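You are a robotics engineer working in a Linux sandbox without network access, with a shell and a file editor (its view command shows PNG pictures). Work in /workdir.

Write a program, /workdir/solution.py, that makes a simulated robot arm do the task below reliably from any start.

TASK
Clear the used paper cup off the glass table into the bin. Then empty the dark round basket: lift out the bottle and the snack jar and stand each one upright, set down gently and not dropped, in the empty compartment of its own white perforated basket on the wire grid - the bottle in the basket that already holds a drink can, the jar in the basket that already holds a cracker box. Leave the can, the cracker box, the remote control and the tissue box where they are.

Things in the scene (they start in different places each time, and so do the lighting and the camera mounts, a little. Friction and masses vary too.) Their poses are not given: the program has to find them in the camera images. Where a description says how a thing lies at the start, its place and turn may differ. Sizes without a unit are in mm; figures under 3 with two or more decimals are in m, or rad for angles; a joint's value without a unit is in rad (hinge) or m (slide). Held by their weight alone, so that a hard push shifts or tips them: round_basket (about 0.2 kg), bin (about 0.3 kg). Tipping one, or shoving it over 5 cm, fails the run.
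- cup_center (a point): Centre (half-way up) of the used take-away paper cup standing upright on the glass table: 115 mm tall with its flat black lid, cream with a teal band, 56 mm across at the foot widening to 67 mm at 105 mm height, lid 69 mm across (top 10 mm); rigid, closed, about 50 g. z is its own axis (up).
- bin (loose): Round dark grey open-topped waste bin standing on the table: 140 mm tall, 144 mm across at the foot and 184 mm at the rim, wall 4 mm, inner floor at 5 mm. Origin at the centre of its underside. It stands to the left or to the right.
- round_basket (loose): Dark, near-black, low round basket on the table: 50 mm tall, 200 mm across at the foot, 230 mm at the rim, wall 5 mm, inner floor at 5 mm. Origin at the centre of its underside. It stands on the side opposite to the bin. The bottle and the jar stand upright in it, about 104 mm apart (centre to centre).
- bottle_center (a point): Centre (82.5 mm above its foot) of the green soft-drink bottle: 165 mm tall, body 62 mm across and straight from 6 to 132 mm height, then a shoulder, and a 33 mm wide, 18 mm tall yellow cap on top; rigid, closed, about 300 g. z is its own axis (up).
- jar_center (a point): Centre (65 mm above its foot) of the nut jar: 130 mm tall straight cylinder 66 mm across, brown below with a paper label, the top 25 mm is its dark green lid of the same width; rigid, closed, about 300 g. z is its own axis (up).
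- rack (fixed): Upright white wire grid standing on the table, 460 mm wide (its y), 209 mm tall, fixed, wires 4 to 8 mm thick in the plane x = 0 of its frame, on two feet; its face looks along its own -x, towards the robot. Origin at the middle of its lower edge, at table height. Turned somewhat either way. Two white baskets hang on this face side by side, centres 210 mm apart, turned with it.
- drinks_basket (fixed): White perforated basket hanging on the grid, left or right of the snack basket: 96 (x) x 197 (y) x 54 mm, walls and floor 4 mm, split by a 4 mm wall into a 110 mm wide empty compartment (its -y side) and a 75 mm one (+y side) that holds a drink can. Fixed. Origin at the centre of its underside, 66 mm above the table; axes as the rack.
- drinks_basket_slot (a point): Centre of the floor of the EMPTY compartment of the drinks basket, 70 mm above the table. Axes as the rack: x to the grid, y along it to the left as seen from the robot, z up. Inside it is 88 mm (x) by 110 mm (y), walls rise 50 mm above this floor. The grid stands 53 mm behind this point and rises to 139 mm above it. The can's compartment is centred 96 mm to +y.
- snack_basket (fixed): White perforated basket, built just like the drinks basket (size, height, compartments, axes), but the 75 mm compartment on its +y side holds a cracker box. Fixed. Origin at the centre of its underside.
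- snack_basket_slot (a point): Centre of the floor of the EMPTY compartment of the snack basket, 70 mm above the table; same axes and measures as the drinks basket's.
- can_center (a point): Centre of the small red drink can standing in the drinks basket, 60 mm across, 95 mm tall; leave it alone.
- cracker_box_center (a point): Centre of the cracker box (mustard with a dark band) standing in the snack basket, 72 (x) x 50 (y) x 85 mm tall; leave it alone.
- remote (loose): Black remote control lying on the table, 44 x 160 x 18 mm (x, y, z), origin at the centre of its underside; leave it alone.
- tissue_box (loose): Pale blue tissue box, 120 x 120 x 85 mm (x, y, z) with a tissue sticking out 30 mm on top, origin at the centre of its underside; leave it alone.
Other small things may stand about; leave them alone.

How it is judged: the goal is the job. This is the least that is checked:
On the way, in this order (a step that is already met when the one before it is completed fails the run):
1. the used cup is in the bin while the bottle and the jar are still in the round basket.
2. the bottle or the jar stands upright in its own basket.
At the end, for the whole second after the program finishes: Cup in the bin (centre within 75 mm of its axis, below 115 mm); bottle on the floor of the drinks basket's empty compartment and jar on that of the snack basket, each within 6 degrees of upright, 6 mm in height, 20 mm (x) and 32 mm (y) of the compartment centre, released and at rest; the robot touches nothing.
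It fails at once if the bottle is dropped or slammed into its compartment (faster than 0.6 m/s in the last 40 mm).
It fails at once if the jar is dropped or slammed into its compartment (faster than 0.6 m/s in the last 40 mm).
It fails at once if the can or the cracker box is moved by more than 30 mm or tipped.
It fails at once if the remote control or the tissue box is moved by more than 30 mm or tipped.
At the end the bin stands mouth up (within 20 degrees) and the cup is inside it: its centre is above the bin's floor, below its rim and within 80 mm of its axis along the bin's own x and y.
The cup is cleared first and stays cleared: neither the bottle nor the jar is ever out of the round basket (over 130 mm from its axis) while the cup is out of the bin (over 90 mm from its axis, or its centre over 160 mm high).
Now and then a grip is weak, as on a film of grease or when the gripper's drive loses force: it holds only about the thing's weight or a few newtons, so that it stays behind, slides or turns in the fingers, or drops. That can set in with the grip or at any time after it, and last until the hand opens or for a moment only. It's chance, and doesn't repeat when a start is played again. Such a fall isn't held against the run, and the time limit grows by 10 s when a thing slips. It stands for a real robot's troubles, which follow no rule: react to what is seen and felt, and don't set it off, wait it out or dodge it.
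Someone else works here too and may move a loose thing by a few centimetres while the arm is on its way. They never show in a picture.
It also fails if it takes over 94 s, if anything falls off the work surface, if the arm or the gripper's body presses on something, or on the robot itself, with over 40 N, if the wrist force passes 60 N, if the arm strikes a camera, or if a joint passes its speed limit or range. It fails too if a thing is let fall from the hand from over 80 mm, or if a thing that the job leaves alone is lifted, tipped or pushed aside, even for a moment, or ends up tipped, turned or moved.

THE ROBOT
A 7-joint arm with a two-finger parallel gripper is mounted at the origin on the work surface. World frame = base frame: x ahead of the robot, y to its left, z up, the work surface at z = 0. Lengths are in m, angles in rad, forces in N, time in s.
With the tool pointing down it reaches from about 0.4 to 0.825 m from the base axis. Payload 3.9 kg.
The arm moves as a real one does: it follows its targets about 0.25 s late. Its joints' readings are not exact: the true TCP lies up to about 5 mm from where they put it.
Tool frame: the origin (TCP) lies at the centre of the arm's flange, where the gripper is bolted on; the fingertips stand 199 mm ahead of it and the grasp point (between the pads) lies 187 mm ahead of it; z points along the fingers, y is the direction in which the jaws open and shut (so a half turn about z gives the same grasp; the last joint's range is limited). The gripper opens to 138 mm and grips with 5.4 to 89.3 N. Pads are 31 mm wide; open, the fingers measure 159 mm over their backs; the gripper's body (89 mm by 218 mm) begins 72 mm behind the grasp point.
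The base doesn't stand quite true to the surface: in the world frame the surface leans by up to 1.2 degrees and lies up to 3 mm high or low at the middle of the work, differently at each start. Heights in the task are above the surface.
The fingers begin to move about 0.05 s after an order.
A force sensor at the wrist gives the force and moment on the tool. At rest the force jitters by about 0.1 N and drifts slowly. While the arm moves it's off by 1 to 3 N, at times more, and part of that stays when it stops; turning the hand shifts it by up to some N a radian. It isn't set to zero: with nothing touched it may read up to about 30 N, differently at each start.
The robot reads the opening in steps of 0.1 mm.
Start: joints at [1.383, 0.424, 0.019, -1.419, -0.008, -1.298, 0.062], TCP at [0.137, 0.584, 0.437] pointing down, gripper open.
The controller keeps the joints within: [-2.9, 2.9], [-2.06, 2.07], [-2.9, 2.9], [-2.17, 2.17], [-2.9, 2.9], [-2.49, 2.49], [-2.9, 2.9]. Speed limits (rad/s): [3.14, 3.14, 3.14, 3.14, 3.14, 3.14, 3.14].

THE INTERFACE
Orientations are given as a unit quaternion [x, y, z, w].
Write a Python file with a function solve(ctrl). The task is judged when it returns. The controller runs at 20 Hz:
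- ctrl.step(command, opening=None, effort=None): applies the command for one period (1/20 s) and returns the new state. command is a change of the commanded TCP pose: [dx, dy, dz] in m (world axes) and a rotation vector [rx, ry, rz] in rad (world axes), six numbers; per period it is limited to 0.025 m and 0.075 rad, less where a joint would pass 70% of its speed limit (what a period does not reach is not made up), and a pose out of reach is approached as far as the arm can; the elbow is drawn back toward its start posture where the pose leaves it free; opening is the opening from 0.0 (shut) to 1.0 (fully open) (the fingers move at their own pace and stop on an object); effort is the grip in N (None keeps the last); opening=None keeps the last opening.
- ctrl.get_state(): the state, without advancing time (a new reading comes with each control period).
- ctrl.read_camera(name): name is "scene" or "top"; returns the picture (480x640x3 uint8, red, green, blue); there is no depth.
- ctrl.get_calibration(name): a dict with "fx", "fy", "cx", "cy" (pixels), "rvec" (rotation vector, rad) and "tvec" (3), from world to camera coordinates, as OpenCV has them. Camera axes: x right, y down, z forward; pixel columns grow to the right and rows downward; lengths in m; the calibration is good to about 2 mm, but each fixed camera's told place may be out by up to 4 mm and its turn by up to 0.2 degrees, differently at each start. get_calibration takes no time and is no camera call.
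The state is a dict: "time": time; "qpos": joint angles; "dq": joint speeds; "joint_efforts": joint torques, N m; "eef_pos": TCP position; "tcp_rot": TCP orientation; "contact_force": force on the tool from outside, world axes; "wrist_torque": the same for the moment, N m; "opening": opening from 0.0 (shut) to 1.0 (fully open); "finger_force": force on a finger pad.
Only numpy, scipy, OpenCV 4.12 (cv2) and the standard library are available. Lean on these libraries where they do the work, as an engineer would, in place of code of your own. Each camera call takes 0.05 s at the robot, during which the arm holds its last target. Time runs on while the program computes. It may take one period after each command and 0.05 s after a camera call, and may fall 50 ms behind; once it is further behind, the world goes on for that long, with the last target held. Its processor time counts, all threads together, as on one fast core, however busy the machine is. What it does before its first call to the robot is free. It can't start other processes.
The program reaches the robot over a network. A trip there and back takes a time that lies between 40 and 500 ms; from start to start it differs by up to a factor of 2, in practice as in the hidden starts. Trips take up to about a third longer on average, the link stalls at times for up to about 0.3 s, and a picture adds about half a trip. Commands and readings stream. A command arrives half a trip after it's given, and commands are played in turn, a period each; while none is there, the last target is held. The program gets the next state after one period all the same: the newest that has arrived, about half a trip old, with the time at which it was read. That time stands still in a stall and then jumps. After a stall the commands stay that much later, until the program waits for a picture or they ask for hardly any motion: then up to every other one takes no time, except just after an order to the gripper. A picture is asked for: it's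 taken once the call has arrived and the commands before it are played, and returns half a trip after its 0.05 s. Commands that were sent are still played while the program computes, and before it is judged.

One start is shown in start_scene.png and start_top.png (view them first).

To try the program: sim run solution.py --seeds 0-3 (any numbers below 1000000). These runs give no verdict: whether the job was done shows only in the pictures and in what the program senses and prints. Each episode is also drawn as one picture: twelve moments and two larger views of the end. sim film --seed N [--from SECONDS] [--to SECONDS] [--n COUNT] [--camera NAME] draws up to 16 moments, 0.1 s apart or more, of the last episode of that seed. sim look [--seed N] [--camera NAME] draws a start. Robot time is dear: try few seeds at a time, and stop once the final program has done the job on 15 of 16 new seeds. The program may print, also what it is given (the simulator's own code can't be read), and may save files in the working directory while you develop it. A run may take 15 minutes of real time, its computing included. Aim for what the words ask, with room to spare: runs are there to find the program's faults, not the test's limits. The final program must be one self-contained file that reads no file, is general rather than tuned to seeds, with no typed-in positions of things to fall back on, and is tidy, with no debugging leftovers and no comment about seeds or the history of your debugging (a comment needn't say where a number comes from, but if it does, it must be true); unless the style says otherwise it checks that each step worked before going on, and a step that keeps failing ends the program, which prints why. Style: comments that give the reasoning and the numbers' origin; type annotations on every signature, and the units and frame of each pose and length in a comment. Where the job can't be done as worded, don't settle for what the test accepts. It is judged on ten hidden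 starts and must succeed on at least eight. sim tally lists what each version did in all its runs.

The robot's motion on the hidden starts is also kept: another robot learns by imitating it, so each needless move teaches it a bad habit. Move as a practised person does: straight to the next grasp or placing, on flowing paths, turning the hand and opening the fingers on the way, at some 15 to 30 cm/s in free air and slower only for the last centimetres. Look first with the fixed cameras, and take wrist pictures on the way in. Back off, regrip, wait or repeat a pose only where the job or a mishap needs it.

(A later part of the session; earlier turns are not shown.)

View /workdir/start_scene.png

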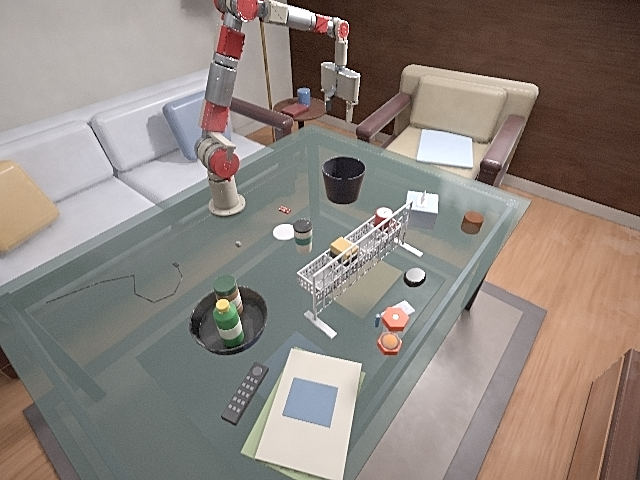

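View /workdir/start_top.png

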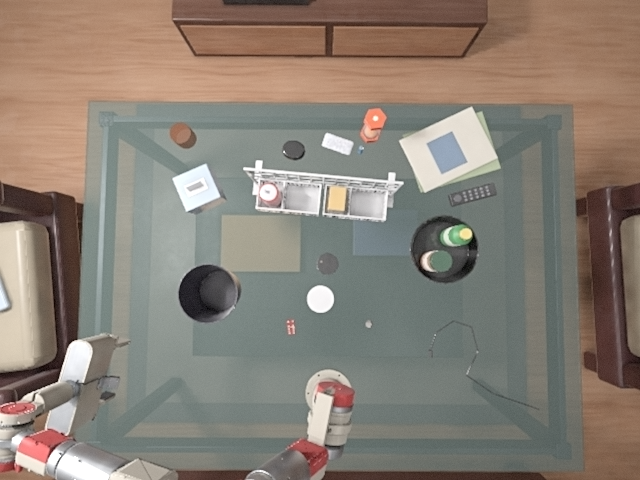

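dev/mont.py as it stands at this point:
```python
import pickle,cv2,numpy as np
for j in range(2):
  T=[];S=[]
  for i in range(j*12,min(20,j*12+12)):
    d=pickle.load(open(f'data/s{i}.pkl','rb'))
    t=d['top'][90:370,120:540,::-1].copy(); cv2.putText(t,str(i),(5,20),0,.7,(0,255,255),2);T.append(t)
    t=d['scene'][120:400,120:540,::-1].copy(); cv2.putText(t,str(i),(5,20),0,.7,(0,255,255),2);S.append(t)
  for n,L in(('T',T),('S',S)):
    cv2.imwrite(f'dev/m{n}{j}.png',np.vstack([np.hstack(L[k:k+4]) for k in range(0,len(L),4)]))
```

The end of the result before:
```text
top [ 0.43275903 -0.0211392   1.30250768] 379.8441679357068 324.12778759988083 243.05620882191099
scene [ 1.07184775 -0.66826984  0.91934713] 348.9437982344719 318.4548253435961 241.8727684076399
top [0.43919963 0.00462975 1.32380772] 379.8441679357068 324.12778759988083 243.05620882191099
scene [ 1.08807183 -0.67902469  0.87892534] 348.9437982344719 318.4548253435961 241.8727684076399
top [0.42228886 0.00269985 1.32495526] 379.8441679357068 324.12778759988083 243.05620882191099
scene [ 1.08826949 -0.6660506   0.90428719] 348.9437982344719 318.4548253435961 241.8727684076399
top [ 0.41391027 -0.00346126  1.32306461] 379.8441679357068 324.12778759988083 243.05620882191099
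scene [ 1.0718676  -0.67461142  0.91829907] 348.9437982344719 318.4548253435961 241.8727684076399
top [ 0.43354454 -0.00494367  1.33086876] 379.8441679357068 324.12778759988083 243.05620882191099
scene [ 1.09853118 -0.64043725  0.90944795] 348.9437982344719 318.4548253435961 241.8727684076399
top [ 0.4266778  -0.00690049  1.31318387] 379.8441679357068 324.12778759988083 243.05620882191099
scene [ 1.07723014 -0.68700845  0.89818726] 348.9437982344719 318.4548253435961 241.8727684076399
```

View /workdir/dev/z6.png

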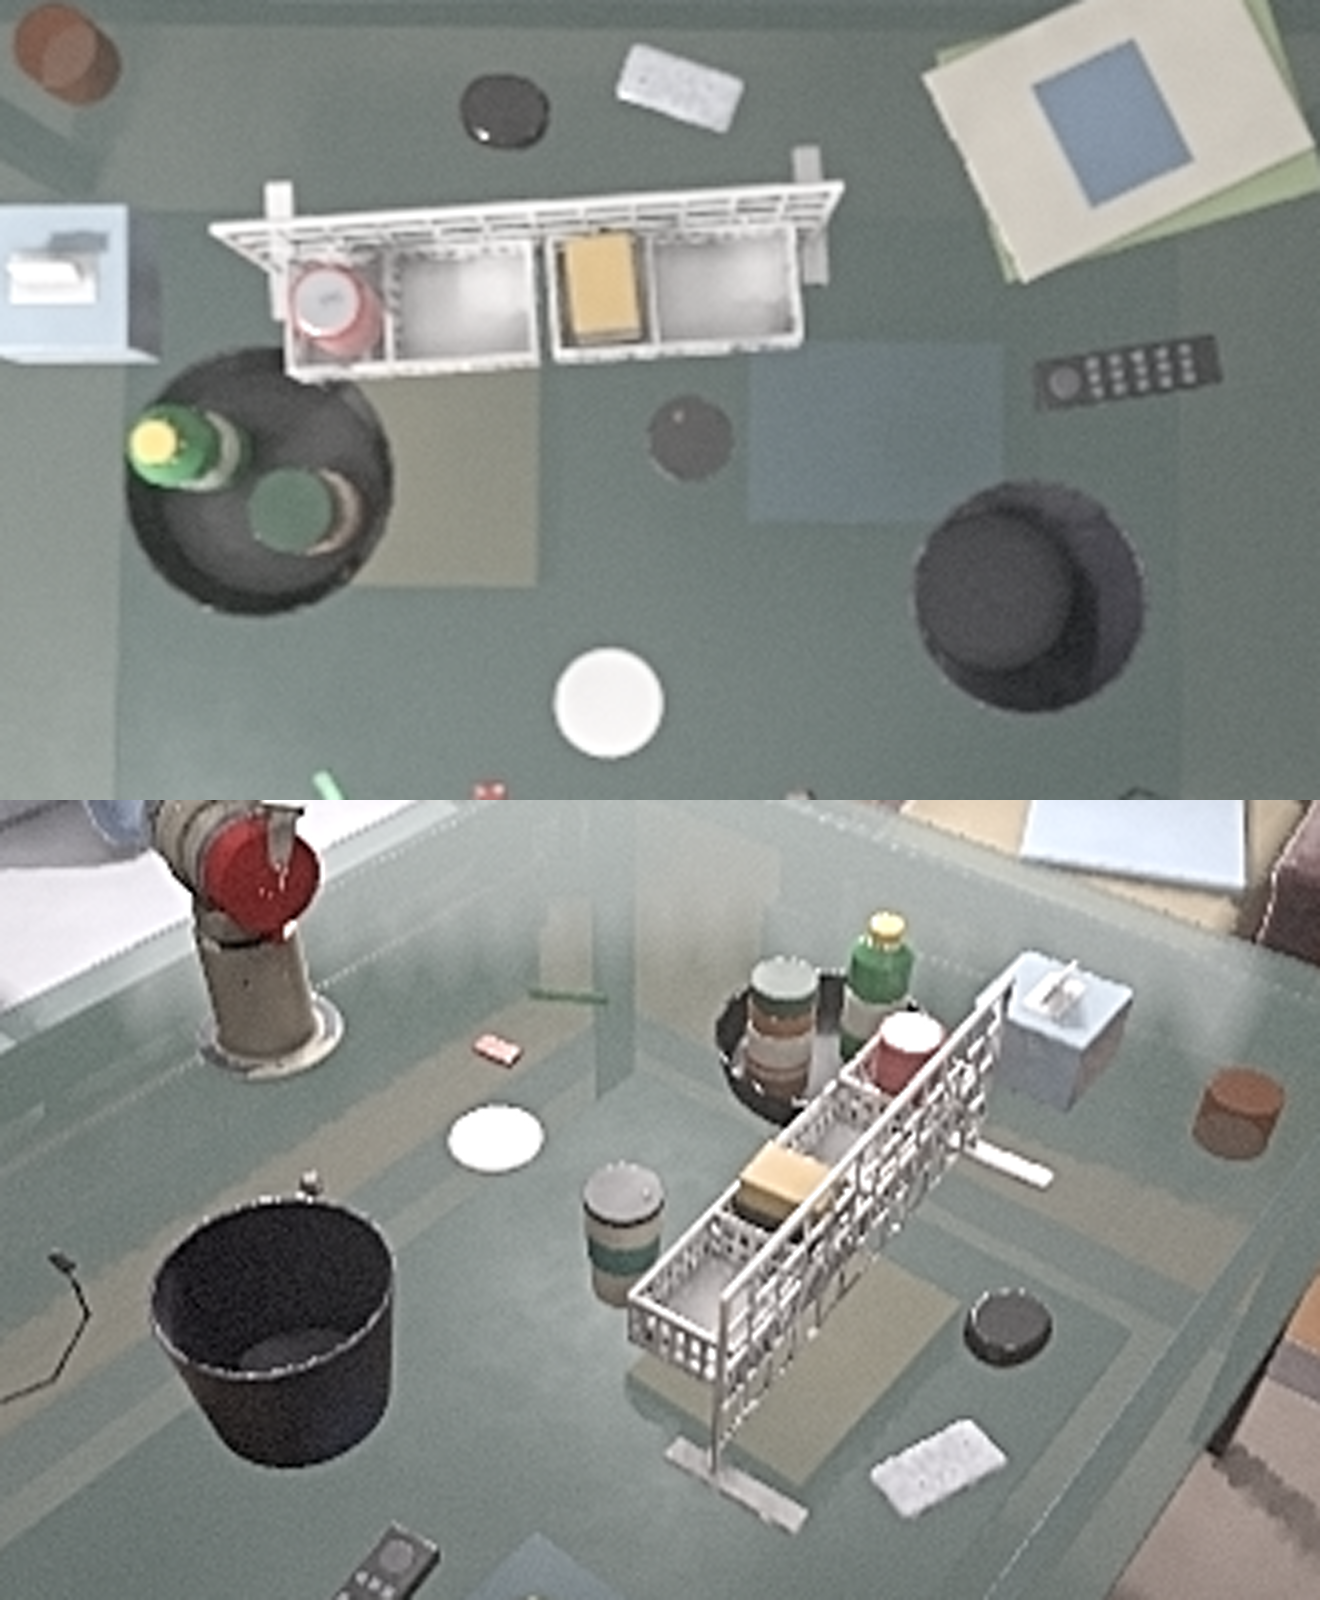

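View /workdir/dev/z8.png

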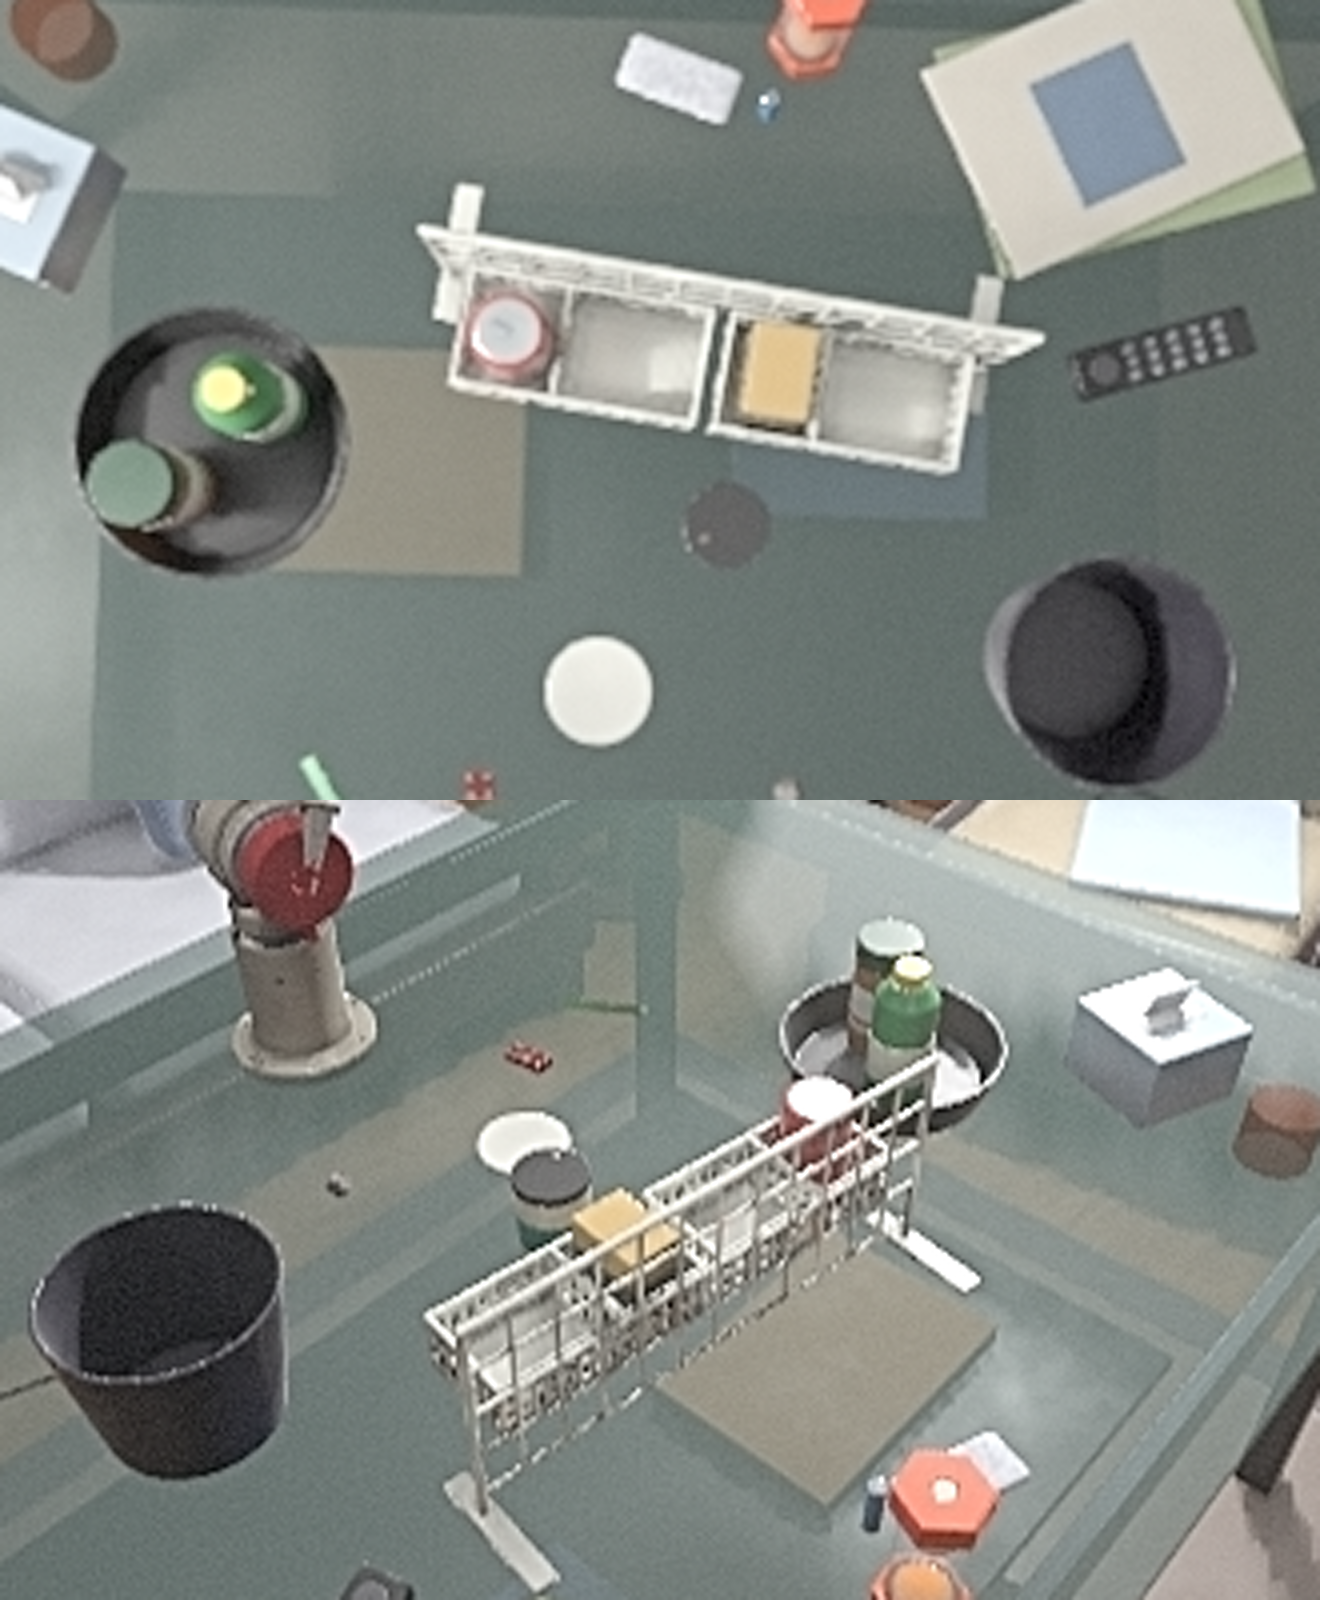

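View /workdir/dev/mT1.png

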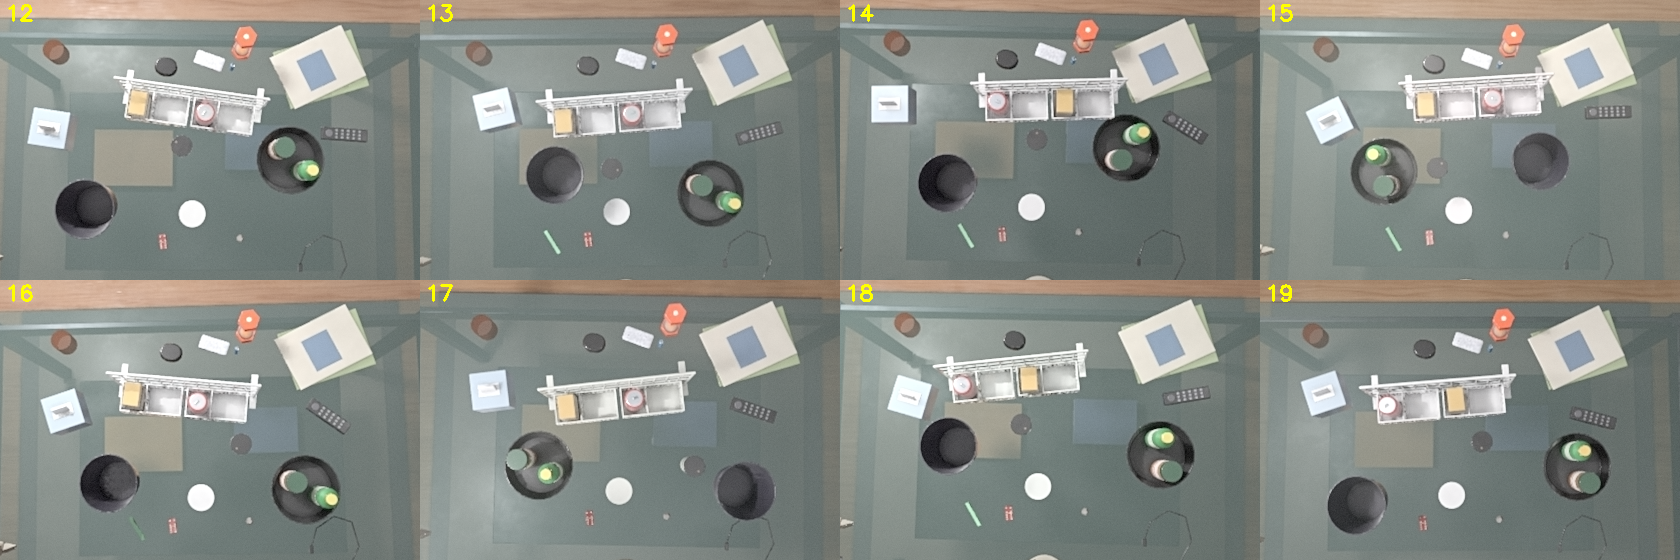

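```bash
cd /workdir; cat > dev/p0.py <<'E'
import pickle,cv2,numpy as np,time
from scipy.spatial.transform import Rotation as R
class View:
    def __init__(s,im,c):
        s.im=im;s.K=np.array([[c['fx'],0,c['cx']],[0,c['fy'],c['cy']],[0,0,1]]);r=R.from_rotvec(c['rvec']).as_matrix()
        s.P=s.K@np.c_[r,c['tvec']];s.eye=-r.T@c['tvec']
        s.lab=cv2.cvtColor(im,cv2.COLOR_RGB2Lab).astype(np.float32)-np.float32([0,128,128])
        f=cv2.GaussianBlur(s.lab*np.float32([1,3,3]),(0,0),.7)
        gx=cv2.Sobel(f,-1,1,0,scale=1/8);gy=cv2.Sobel(f,-1,0,1,scale=1/8)
        one=np.ones((1,3),np.float32)
        xx,yy,xy=[cv2.transform(a,one) for a in(gx*gx,gy*gy,gx*gy)]
        n=xx+yy; n=n+8*np.sqrt(n)+4
        s.edge=cv2.merge([(xx-yy)/n,2*xy/n])
    def pr(s,p):
        q=p@s.P[:,:3].T+s.P[:,3];return (q[...,:2]/q[...,2:]).astype(np.float32)
    def sm(s,m,uv): return cv2.remap(m,uv,None,cv2.INTER_LINEAR)
def outline(prof,rings,eye):
    z,r=np.array(prof).T/1e3;rho=np.hypot(*eye[:2]);f0=np.arctan2(eye[1],eye[0]);P=[];T=[]
    for i in range(len(z)-1):
        if z[i+1]-z[i]<.004: continue
        k=(r[i+1]-r[i])/(z[i+1]-z[i]);c=(r[i]+k*(eye[2]-z[i]))/rho
        if abs(c)<1:
            for a in(f0+np.arccos(c),f0-np.arccos(c)):
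                for h in np.arange(z[i]+.003,z[i+1],.007):
                    q=r[i]+k*(h-z[i]);P.append([q*np.cos(a),q*np.sin(a),h]);T.append([k*np.cos(a),k*np.sin(a),1])
    for h in rings:
        h/=1e3;q=np.interp(h,z,r)
        for a in np.linspace(0,2*np.pi,min(48,int(q*6.28/.006)),endpoint=False):
            if h==z[-1] or rho*np.cos(a-f0)>q*1.5+0.02:P.append([q*np.cos(a),q*np.sin(a),h]);T.append([-np.sin(a),np.cos(a),0])
    return np.array(P),np.array(T)
def score(v,P,T,pos):
    c=pos.mean(0);d=v.pr(c+P+T*.002)-v.pr(c+P);a=2*np.arctan2(d[:,1],d[:,0])
    e=v.sm(v.edge,v.pr(pos[:,None]+P));return -(e[...,0]@np.cos(a)+e[...,1]@np.sin(a))/len(P)
def grid(c,w,st):
    g=np.arange(-w,w+1e-6,st);return c+np.array([(a,b,0) for a in g for b in g])
def fit(v,m,c,w):
    for w,st in((w,.003),(.003,.0005)):
        P,T=outline(*m,v.eye-c);G=grid(c,w,st);s=score(v,P,T,G);c=G[s.argmax()]
    return c,s.max()
M=dict(cup=([(0,28),(105,33.5),(105.1,34.5),(115,34.5)],[0,105,115]),
 bottle=([(0,31),(132,31),(147,16.5),(165,16.5)],[147,165]),jar=([(0,33),(130,33)],[105,130]),
 bin=([(0,72),(140,92)],[0,140]),basket=([(0,100),(50,115)],[0,50]))
if __name__=='__main__':
  out=[]
  for i in range(20):
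    d=pickle.load(open(f'data/s{i}.pkl','rb'));t=time.time();vt,vs=[View(d[c],d[c+'_cal']) for c in('top','scene')];t=time.time()-t
    gx,gy=np.meshgrid(np.arange(.25,.66,.003),np.arange(-.52,.52,.003),indexing='ij');G=np.stack([gx,gy,0*gx],-1).reshape(-1,3)
    row=[];print(i,round(t,3),end=' ')
    for n,m in M.items():
        h,r=np.array(m[0][-1])/1e3;a=np.linspace(0,2*np.pi,32,endpoint=False)
        P=np.c_[r*np.cos(a),r*np.sin(a),h+0*a];T=np.c_[-np.sin(a),np.cos(a),0*a]
        s=np.concatenate([score(vt,P,T,g) for g in np.array_split(G,3)]).reshape(gx.shape).astype(np.float32)
        pk=np.flatnonzero(s==cv2.dilate(s,np.ones((7,7))));pk=pk[np.argsort(-s.flat[pk])][:5]
        C=[]
        for k in pk:
            a,sa=fit(vt,m,G[k],.003);b,sb=fit(vs,m,a,.015);C.append((sa+sb,a,b,sa,sb))
        C.sort(key=lambda x:-x[0]);_,a,b,sa,sb=C[0]
        print(n,(a[:2]*1e3).round(),((b-a)[:2]*1e3).round(),'%.2f %.2f (%.2f)'%(sa,sb,C[0][0]-C[1][0]),end=' | ')
        if n in('cup','bottle','jar'):
            e=vs.eye-b;e[2]=0;e/=np.linalg.norm(e);l=np.cross([0,0,1],e);zz=np.arange(.18,-.005,-.0005);z,r=np.array(m[0]).T/1e3
            an=np.linspace(-1,1,24);pts=b+np.interp(zz,z,r)[:,None,None]*(np.cos(an)[:,None]*e+np.sin(an)[:,None]*l)+zz[:,None,None]*np.array([0,0,1])
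            row.append(vs.sm(vs.im,vs.pr(pts)))
    print();out.append(row)
  im=np.vstack([np.hstack([r[k] for r in out]) for k in range(3)])[...,::-1].copy()
  im=cv2.resize(im,None,fx=2.5,fy=1)
  for k in range(3):
    for z in range(0,180,20): y=k*370+int((180-z)*2);cv2.putText(im,str(z),(0,y),0,.4,(0,255,255));cv2.line(im,(0,y),(1200,y),(255,255,0),1) 
  cv2.imwrite('dev/o.png',im)
E
python3 dev/p0.py
```

View /workdir/dev/o.png

```text
0 0.165 cup [341. 363.] [-7. -4.] 0.58 0.41 (0.08) | bottle [340. 360.] [-18.  15.] 0.60 0.52 (0.49) | jar [340. 356.] [-11.   9.] 0.56 0.44 (0.01) | bin [ 497. -289.] [-11.   4.] 0.58 0.63 (0.50) | basket [392. 370.] [-13.  11.] 0.59 0.49 (0.79) | 
1 0.041 cup [ 411. -274.] [ 13. -11.] 0.71 0.39 (0.00) | bottle [ 413. -275.] [-2. -3.] 0.73 0.51 (0.57) | jar [ 504. -316.] [ 3. -7.] 0.63 0.59 (0.10) | bin [358. 284.] [-1. -9.] 0.59 0.60 (0.45) | basket [ 457. -294.] [ 6. -9.] 0.57 0.50 (0.34) | 
2 0.027 cup [514. 315.] [-6. -7.] 0.59 0.43 (0.15) | bottle [514. 314.] [-17.  10.] 0.64 0.54 (0.96) | jar [416. 273.] [-13.   9.] 0.54 0.50 (0.01) | bin [ 334. -352.] [-7.  3.] 0.41 0.54 (0.14) | basket [463. 288.] [-11.   6.] 0.60 0.53 (0.46) | 
3 0.031 cup [ 449. -414.] [10.  0.] 0.61 0.47 (0.03) | bottle [ 447. -412.] [1. 3.] 0.71 0.62 (0.62) | jar [ 449. -412.] [-4.  3.] 0.65 0.51 (0.02) | bin [442. 160.] [-5.  3.] 0.54 0.55 (0.20) | basket [ 442. -359.] [ 4. -1.] 0.51 0.52 (0.55) | 
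4 0.027 cup [410. 334.] [-7.  4.] 0.61 0.33 (0.07) | bottle [410. 335.] [-14.  13.] 0.65 0.52 (0.58) | jar [410. 334.] [-16.  15.] 0.62 0.43 (0.10) | bin [ 362. -288.] [-10.   8.] 0.59 0.64 (0.46) | basket [358. 307.] [-9. 10.] 0.57 0.52 (0.35) | 
5 0.035 cup [ 460. -329.] [-10. -11.] 0.58 0.48 (0.03) | bottle [ 399. -430.] [ 2. -4.] 0.69 0.56 (0.58) | jar [ 461. -343.] [ 3. -6.] 0.62 0.56 (0.17) | bin [338. 266.] [-7.  4.] 0.52 0.63 (0.49) | basket [ 422. -382.] [ 3. -9.] 0.53 0.48 (0.66) | 
6 0.029 cup [532. -38.] [-2.  4.] 0.44 0.47 (0.04) | bottle [521. 374.] [-7. 10.] 0.64 0.37 (0.38) | jar [469. 272.] [-4. 16.] 0.47 0.49 (0.08) | bin [ 410. -304.] [0. 6.] 0.54 0.70 (0.60) | basket [495. 320.] [-5. 12.] 0.56 0.37 (0.60) | 
7 0.026 cup [ 400. -386.] [8. 0.] 0.72 0.40 (0.04) | bottle [ 399. -387.] [-2.  4.] 0.76 0.56 (0.85) | jar [ 400. -385.] [ 5. -2.] 0.71 0.45 (0.02) | bin [433. 320.] [-8.  7.] 0.48 0.63 (0.54) | basket [ 440. -351.] [ 1. -1.] 0.51 0.50 (0.26) | 
8 0.025 cup [550. 318.] [-9. 18.] 0.66 0.25 (0.07) | bottle [549. 320.] [ 6. -5.] 0.67 0.40 (0.44) | jar [549. 319.] [3. 3.] 0.63 0.33 (0.04) | bin [ 349. -379.] [7. 4.] 0.51 0.58 (0.49) | basket [515. 354.] [  3. -12.] 0.53 0.38 (0.52) | 
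9 0.025 cup [ 422. -238.] [-9. -5.] 0.74 0.30 (0.06) | bottle [ 422. -244.] [-16.   6.] 0.74 0.48 (0.46) | jar [ 496. -318.] [-13.   3.] 0.59 0.54 (0.03) | bin [457. 232.] [-13.   4.] 0.57 0.61 (0.40) | basket [ 457. -284.] [-8.  0.] 0.58 0.59 (0.69) | 
10 0.028 cup [576. 273.] [-3. 16.] 0.57 0.24 (0.03) | bottle [577. 273.] [-8. 12.] 0.65 0.32 (0.40) | jar [491. 216.] [-8. 11.] 0.46 0.49 (0.05) | bin [ 350. -422.] [-3.  9.] 0.48 0.58 (0.53) | basket [528. 241.] [1. 7.] 0.52 0.29 (0.36) | 
11 0.026 cup [454. 380.] [-14.  15.] 0.49 0.42 (0.04) | bottle [553. 404.] [-2. -6.] 0.59 0.49 (0.45) | jar [449. 374.] [ 4. -1.] 0.46 0.52 (0.04) | bin [ 418. -356.] [6. 5.] 0.56 0.62 (0.51) | basket [502. 381.] [15. -8.] 0.58 0.36 (0.31) | 
12 0.026 cup [ 460. -338.] [ 5. -3.] 0.66 0.47 (0.03) | bottle [ 459. -337.] [-4.  2.] 0.71 0.62 (0.68) | jar [ 532. -256.] [-3.  1.] 0.62 0.59 (0.04) | bin [332. 361.] [ 9. -8.] 0.48 0.54 (0.24) | basket [ 495. -295.] [-1. -4.] 0.60 0.47 (0.52) | 
13 0.025 cup [ 408. -232.] [-11.  -5.] 0.64 0.41 (0.07) | bottle [ 352. -336.] [-8.  4.] 0.68 0.57 (0.55) | jar [ 409. -228.] [-11. -11.] 0.57 0.54 (0.01) | bin [445. 221.] [-11.   4.] 0.51 0.52 (0.27) | basket [ 376. -285.] [-4. -3.] 0.52 0.56 (0.57) | 
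14 0.025 cup [ 560. -308.] [1. 1.] 0.71 0.43 (0.11) | bottle [ 560. -309.] [-6.  6.] 0.73 0.54 (0.60) | jar [ 560. -307.] [-9.  6.] 0.70 0.42 (0.02) | bin [384. 294.] [ 6. -4.] 0.47 0.56 (0.36) | basket [ 516. -278.] [-2. -3.] 0.59 0.47 (0.72) | 
15 0.025 cup [491. 296.] [ 1. -6.] 0.59 0.30 (0.06) | bottle [491. 296.] [-6.  6.] 0.68 0.52 (0.49) | jar [491. 296.] [-7. 10.] 0.63 0.42 (0.05) | bin [ 474. -226.] [ 5. -3.] 0.46 0.56 (0.17) | basket [439. 283.] [1. 1.] 0.51 0.26 (0.36) | 
16 0.024 cup [ 365. -265.] [-18.  11.] 0.65 0.44 (0.03) | bottle [ 311. -373.] [-4. 14.] 0.72 0.58 (0.61) | jar [ 311. -371.] [5. 9.] 0.66 0.47 (0.05) | bin [368. 310.] [5. 9.] 0.54 0.56 (0.30) | basket [ 333. -322.] [-1.  8.] 0.58 0.53 (0.73) | 
17 0.026 cup [410. 360.] [-15.  18.] 0.51 0.46 (0.02) | bottle [369. 257.] [-2.  1.] 0.64 0.52 (0.36) | jar [412. 353.] [-6.  9.] 0.48 0.59 (0.03) | bin [ 328. -364.] [ 5. -2.] 0.44 0.57 (0.23) | basket [392. 301.] [0. 0.] 0.59 0.28 (0.39) | 
18 0.031 cup [ 485. -365.] [3. 1.] 0.72 0.46 (0.20) | bottle [ 484. -364.] [-3.  3.] 0.75 0.64 (0.82) | jar [ 380. -386.] [-1. -1.] 0.65 0.55 (0.01) | bin [438. 316.] [4. 1.] 0.50 0.56 (0.40) | basket [ 431. -376.] [ 1. -3.] 0.55 0.51 (0.59) | 
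19 0.024 cup [ 465. -377.] [-2. -4.] 0.74 0.48 (0.29) | bottle [ 465. -377.] [-10.  -2.] 0.75 0.67 (0.85) | jar [ 465. -375.] [-2. -6.] 0.73 0.49 (0.11) | bin [291. 323.] [-1. -2.] 0.45 0.65 (0.43) | basket [ 413. -385.] [-5. -6.] 0.47 0.49 (0.45) |
```

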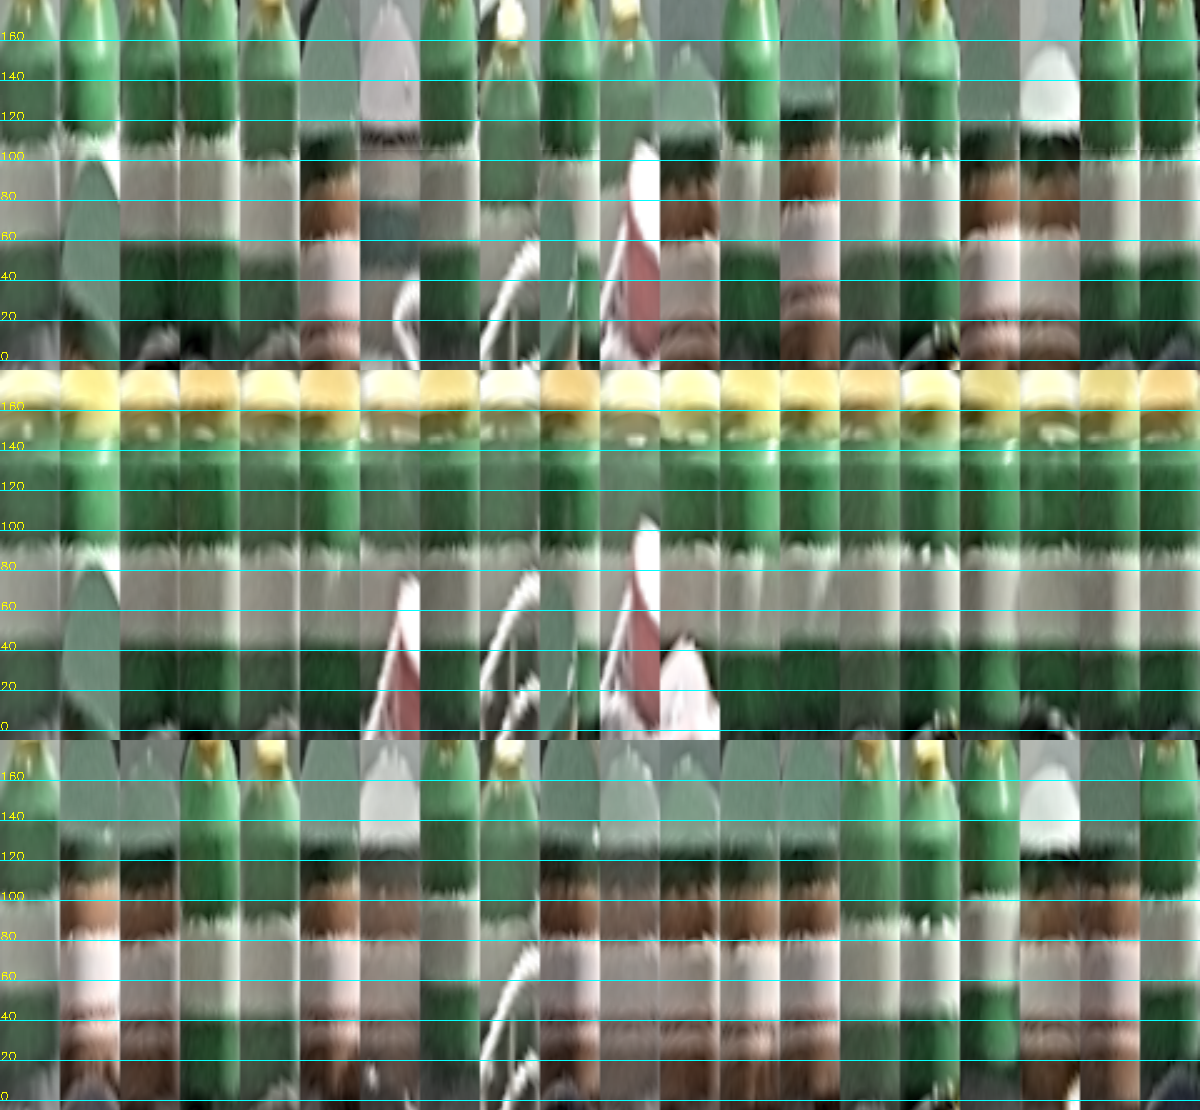

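```bash
cd /workdir; cat > dev/p1.py <<'E'
from p0 import *
M['cup']=(M['cup'][0],[0,47,80,105,115]);M['bottle']=(M['bottle'][0],[45,90,147,165]);M['jar']=(M['jar'][0],[30,80,105,130])
M={k:M[k] for k in('basket','bin','bottle','jar','cup')}
B=dict(cup=[(10,40),(52,75),(85,100),(107,113)],bottle=[(10,40),(50,85),(95,130),(135,145),(150,162)],jar=[(10,25),(45,75),(85,100),(110,125)],bin=[(20,120)],basket=[(10,40)])
from collections import defaultdict
S=defaultdict(list);out=[];GT={}
for i in range(20):
    d=pickle.load(open(f'../data/s{i}.pkl','rb'));vt,vs=[View(d[c],d[c+'_cal']) for c in('top','scene')]
    gx,gy=np.meshgrid(np.arange(.25,.66,.003),np.arange(-.52,.52,.003),indexing='ij');G=np.stack([gx,gy,0*gx],-1).reshape(-1,3)
    F={};row=[]
    for n,m in M.items():
        h,r=np.array(m[0][-1])/1e3;a=np.linspace(0,2*np.pi,32,endpoint=False)
        P=np.c_[r*np.cos(a),r*np.sin(a),h+0*a];T=np.c_[-np.sin(a),np.cos(a),0*a]
        s=np.concatenate([score(vt,P,T,g) for g in np.array_split(G,3)]).astype(np.float32)
        D=lambda k:np.linalg.norm(G-F[k],axis=1)
        if n=='jar': s[(D('bottle')<.06)|(D('basket')>.1)]=-1
        if n=='cup': s[(D('basket')<.14)|(D('bin')<.11)|(G[:,0]>.58)]=-1
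        s=s.reshape(gx.shape)
        pk=np.flatnonzero(s==cv2.dilate(s,np.ones((7,7))));pk=pk[np.argsort(-s.flat[pk])][:3]
        C=[]
        for k in pk:
            a,sa=fit(vt,m,G[k],.003);b,sb=fit(vs,m,a,.021);C.append((sa+sb,a,b,sa,sb))
        C.sort(key=lambda x:-x[0]);_,a,b,sa,sb=C[0];F[n]=a
        print(n,(a[:2]*1e3).round(),((b-a)[:2]*1e3).round(),'%.2f %.2f'%(sa,sb),end=' | ')
        z,r=np.array(m[0]).T/1e3
        e=vs.eye-b;e[2]=0;e/=np.linalg.norm(e);l=np.cross([0,0,1],e);an=np.linspace(-1,1,24)
        def strip(zz): return b+np.interp(zz,z,r)[:,None,None]*(np.cos(an)[:,None]*e+np.sin(an)[:,None]*l)+zz[:,None,None]*np.array([0,0,1])
        for z0,z1 in B[n]: S[n,z0,z1].append(np.median(vs.sm(vs.lab,vs.pr(strip(np.linspace(z0,z1,6)/1e3))).reshape(-1,3),0))
        for v,c,nm in((vt,a,'topT'),(vs,b,'topS')): S[n,nm].append(np.median(v.sm(v.lab,v.pr((c+P*[.6,.6,1])[None]))[0],0))
        if n in('cup','jar'): row.append(vs.sm(vs.im,vs.pr(strip(np.arange(.14,-.005,-.0005)))))
    S['table'].append(np.median(vt.sm(vt.lab,vt.pr(G[None,::10]))[0],0))
    print();out.append(row);GT[i]=F
pickle.dump(GT,open('gt.pkl','wb'))
for k,v in S.items(): print(k,*np.percentile(v,[5,50,95],axis=0).T.round())
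im=np.vstack([np.hstack([r[k] for r in out]) for k in range(2)])[...,::-1].copy();im=cv2.resize(im,None,fx=2.5,fy=1)
for k in range(2):
    for z in range(0,140,20): y=k*290+int((140-z)*2);cv2.putText(im,str(z),(0,y),0,.4,(0,255,255));cv2.line(im,(0,y),(1200,y),(255,255,0),1) 
cv2.imwrite('o.png',im)
E
cd dev; python3 p1.py
```

View /workdir/dev/o.png

```text
basket [392. 370.] [-21.  13.] 0.59 0.49 | bin [ 497. -289.] [-11.   4.] 0.58 0.63 | bottle [341. 358.] [-22.  19.] 0.60 0.55 | jar [441. 394.] [-20.  19.] 0.55 0.47 | cup [ 538. -104.] [-11.   6.] 0.52 0.44 | 
basket [ 457. -294.] [ 6. -9.] 0.57 0.50 | bin [358. 284.] [-1. -9.] 0.59 0.60 | bottle [ 413. -275.] [-4. -2.] 0.71 0.47 | jar [ 504. -319.] [ 2. -4.] 0.62 0.60 | cup [540.  42.] [ 6. -6.] 0.46 0.43 | 
basket [463. 288.] [-11.   6.] 0.60 0.53 | bin [ 334. -352.] [-7.  3.] 0.41 0.54 | bottle [513. 313.] [-16.  13.] 0.63 0.57 | jar [416. 271.] [-12.  11.] 0.53 0.48 | cup [334.  29.] [-12.  19.] 0.59 0.14 | 
basket [ 442. -359.] [ 4. -1.] 0.51 0.52 | bin [442. 160.] [-5.  3.] 0.54 0.55 | bottle [ 447. -412.] [-1.  3.] 0.68 0.63 | jar [ 433. -301.] [-1. -3.] 0.65 0.50 | cup [491. -43.] [3. 2.] 0.38 0.46 | 
basket [358. 307.] [-9. 10.] 0.57 0.52 | bin [ 362. -288.] [-10.   8.] 0.59 0.64 | bottle [410. 334.] [-14.  14.] 0.64 0.53 | jar [312. 292.] [-13.  14.] 0.53 0.43 | cup [541.  59.] [-7.  6.] 0.42 0.26 | 
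basket [ 422. -382.] [ 3. -9.] 0.53 0.48 | bin [338. 266.] [-7.  4.] 0.52 0.63 | bottle [ 399. -430.] [ 2. -4.] 0.65 0.60 | jar [ 461. -344.] [ 3. -4.] 0.62 0.58 | cup [503.  21.] [ 2. -1.] 0.44 0.52 | 
basket [495. 320.] [-5. 12.] 0.56 0.37 | bin [ 410. -304.] [0. 6.] 0.54 0.70 | bottle [521. 373.] [-6. 12.] 0.62 0.37 | jar [469. 275.] [-4. 13.] 0.49 0.47 | cup [532. -38.] [-1.  4.] 0.44 0.50 | 
basket [ 440. -351.] [ 1. -1.] 0.51 0.50 | bin [433. 320.] [-8.  7.] 0.48 0.63 | bottle [ 400. -387.] [-3.  5.] 0.74 0.57 | jar [ 478. -313.] [-1. -1.] 0.62 0.52 | cup [319.  15.] [ 7. 21.] 0.54 0.14 | 
basket [515. 354.] [  3. -12.] 0.53 0.38 | bin [ 349. -379.] [7. 4.] 0.51 0.58 | bottle [549. 319.] [ 5. -3.] 0.66 0.38 | jar [476. 396.] [ 6. -2.] 0.57 0.33 | cup [ 575. -102.] [12.  2.] 0.60 0.15 | 
basket [ 457. -284.] [-8.  0.] 0.58 0.59 | bin [457. 232.] [-13.   4.] 0.57 0.61 | bottle [ 422. -244.] [-16.   6.] 0.73 0.47 | jar [ 498. -319.] [-15.   4.] 0.59 0.55 | cup [484.  -8.] [-7.  3.] 0.37 0.49 | 
basket [528. 241.] [1. 7.] 0.52 0.29 | bin [ 350. -422.] [-3.  9.] 0.48 0.58 | bottle [576. 272.] [-9. 14.] 0.62 0.21 | jar [491. 213.] [-9. 12.] 0.45 0.47 | cup [ 504. -155.] [2. 7.] 0.39 0.47 | 
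basket [502. 381.] [15. -8.] 0.58 0.36 | bin [ 418. -356.] [6. 5.] 0.56 0.62 | bottle [553. 404.] [-3. -3.] 0.60 0.51 | jar [450. 375.] [ 3. -3.] 0.48 0.50 | cup [508.  56.] [ 6. -9.] 0.46 0.32 | 
basket [ 495. -295.] [-1. -4.] 0.60 0.47 | bin [332. 361.] [ 18. -14.] 0.48 0.55 | bottle [ 459. -337.] [-4.  2.] 0.70 0.65 | jar [ 532. -256.] [-2. -1.] 0.61 0.58 | cup [330.  31.] [-5. 13.] 0.60 0.12 | 
basket [ 376. -285.] [-4. -3.] 0.52 0.56 | bin [445. 221.] [-11.   4.] 0.51 0.52 | bottle [ 351. -336.] [-9.  5.] 0.66 0.62 | jar [ 408. -238.] [-9. -2.] 0.57 0.56 | cup [461.  41.] [-1.  0.] 0.33 0.53 | 
basket [ 516. -278.] [-2. -3.] 0.59 0.47 | bin [384. 294.] [ 6. -4.] 0.47 0.56 | bottle [ 560. -309.] [-6.  7.] 0.72 0.58 | jar [ 474. -244.] [ 10. -11.] 0.61 0.39 | cup [328.  32.] [-5. -7.] 0.65 0.13 | 
basket [439. 283.] [1. 1.] 0.51 0.26 | bin [ 474. -226.] [ 5. -3.] 0.46 0.56 | bottle [491. 297.] [-7.  7.] 0.67 0.52 | jar [393. 268.] [-4.  6.] 0.58 0.43 | cup [452.  99.] [4. 0.] 0.31 0.50 | 
basket [ 333. -322.] [-1.  8.] 0.58 0.53 | bin [368. 310.] [5. 9.] 0.54 0.56 | bottle [ 311. -373.] [-4. 15.] 0.70 0.62 | jar [ 364. -270.] [-5.  8.] 0.60 0.51 | cup [ 486. -109.] [4. 8.] 0.43 0.51 | 
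basket [392. 301.] [0. 0.] 0.59 0.28 | bin [ 328. -364.] [ 5. -2.] 0.44 0.57 | bottle [369. 255.] [-2.  2.] 0.63 0.54 | jar [412. 355.] [-5.  6.] 0.50 0.56 | cup [ 401. -210.] [10. -2.] 0.32 0.48 | 
basket [ 431. -376.] [ 1. -3.] 0.55 0.51 | bin [438. 316.] [4. 1.] 0.50 0.56 | bottle [ 484. -365.] [-2.  4.] 0.73 0.65 | jar [ 380. -388.] [0. 2.] 0.64 0.54 | cup [328.  26.] [8. 5.] 0.68 0.15 | 
basket [ 413. -385.] [-5. -6.] 0.47 0.49 | bin [291. 323.] [-1. -2.] 0.45 0.65 | bottle [ 465. -377.] [-10.  -1.] 0.74 0.68 | jar [ 365. -400.] [-10.  -4.] 0.60 0.51 | cup [492. -66.] [-6. -3.] 0.42 0.46 | 
('basket', 10, 40) [ 30.  68. 146.] [-1.  0.  2.] [-1.  1.  3.]
('basket', 'topT') [ 93. 105. 130.] [-2. -1. -0.] [0. 2. 5.]
('basket', 'topS') [ 76.  97. 129.] [-5. -0.  2.] [1. 6. 8.]
('bin', 20, 120) [36. 49. 73.] [1. 2. 3.] [-2. -1.  1.]
('bin', 'topT') [42. 68. 83.] [0. 1. 2.] [-3. -2. -1.]
('bin', 'topS') [26. 40. 75.] [0. 2. 3.] [-4. -3. -1.]
('bottle', 10, 40) [ 62.  77. 143.] [-17. -14.   6.] [ 3. 10. 12.]
('bottle', 50, 85) [134. 151. 169.] [-7. -3.  0.] [5. 6. 7.]
('bottle', 95, 130) [ 82. 100. 128.] [-26. -20. -14.] [10. 15. 18.]
('bottle', 135, 145) [131. 142. 174.] [-27. -23. -16.] [13. 17. 20.]
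('bottle', 150, 162) [128. 148. 187.] [-11.  -7.  -4.] [22. 29. 33.]
('bottle', 'topT') [223. 245. 252.] [-11.  -9.  -3.] [28. 33. 35.]
('bottle', 'topS') [226. 245. 253.] [-8. -5. -0.] [13. 34. 37.]
('jar', 10, 25) [ 55.  68. 106.] [-6.  6.  8.] [ 6. 11. 13.]
('jar', 45, 75) [129. 143. 173.] [-16.   2.   4.] [ 3.  4. 11.]
('jar', 85, 100) [ 73.  85. 149.] [-2.  7.  9.] [ 9. 14. 17.]
('jar', 110, 125) [ 47.  57. 102.] [-8. -7. -2.] [ 5.  8. 10.]
('jar', 'topT') [127. 142. 175.] [-13. -12.  -9.] [4. 5. 7.]
('jar', 'topS') [125. 140. 231.] [-15. -12.  -4.] [2. 6. 7.]
('cup', 10, 40) [122. 133. 243.] [-1. -0.  1.] [0. 4. 6.]
('cup', 52, 75) [ 70.  90. 243.] [-10.  -6.   0.] [0. 1. 3.]
('cup', 85, 100) [128. 144. 163.] [-3. -1.  0.] [2. 5. 6.]
('cup', 107, 113) [ 57.  80. 143.] [-2.  0.  1.] [2. 3. 5.]
('cup', 'topT') [107. 123. 253.] [-1.  0.  1.] [-1.  0.  3.]
('cup', 'topS') [ 97. 124. 154.] [0. 1. 7.] [-0.  0.  8.]
table [122. 132. 141.] [-5. -4. -4.] [0. 0. 1.]
```

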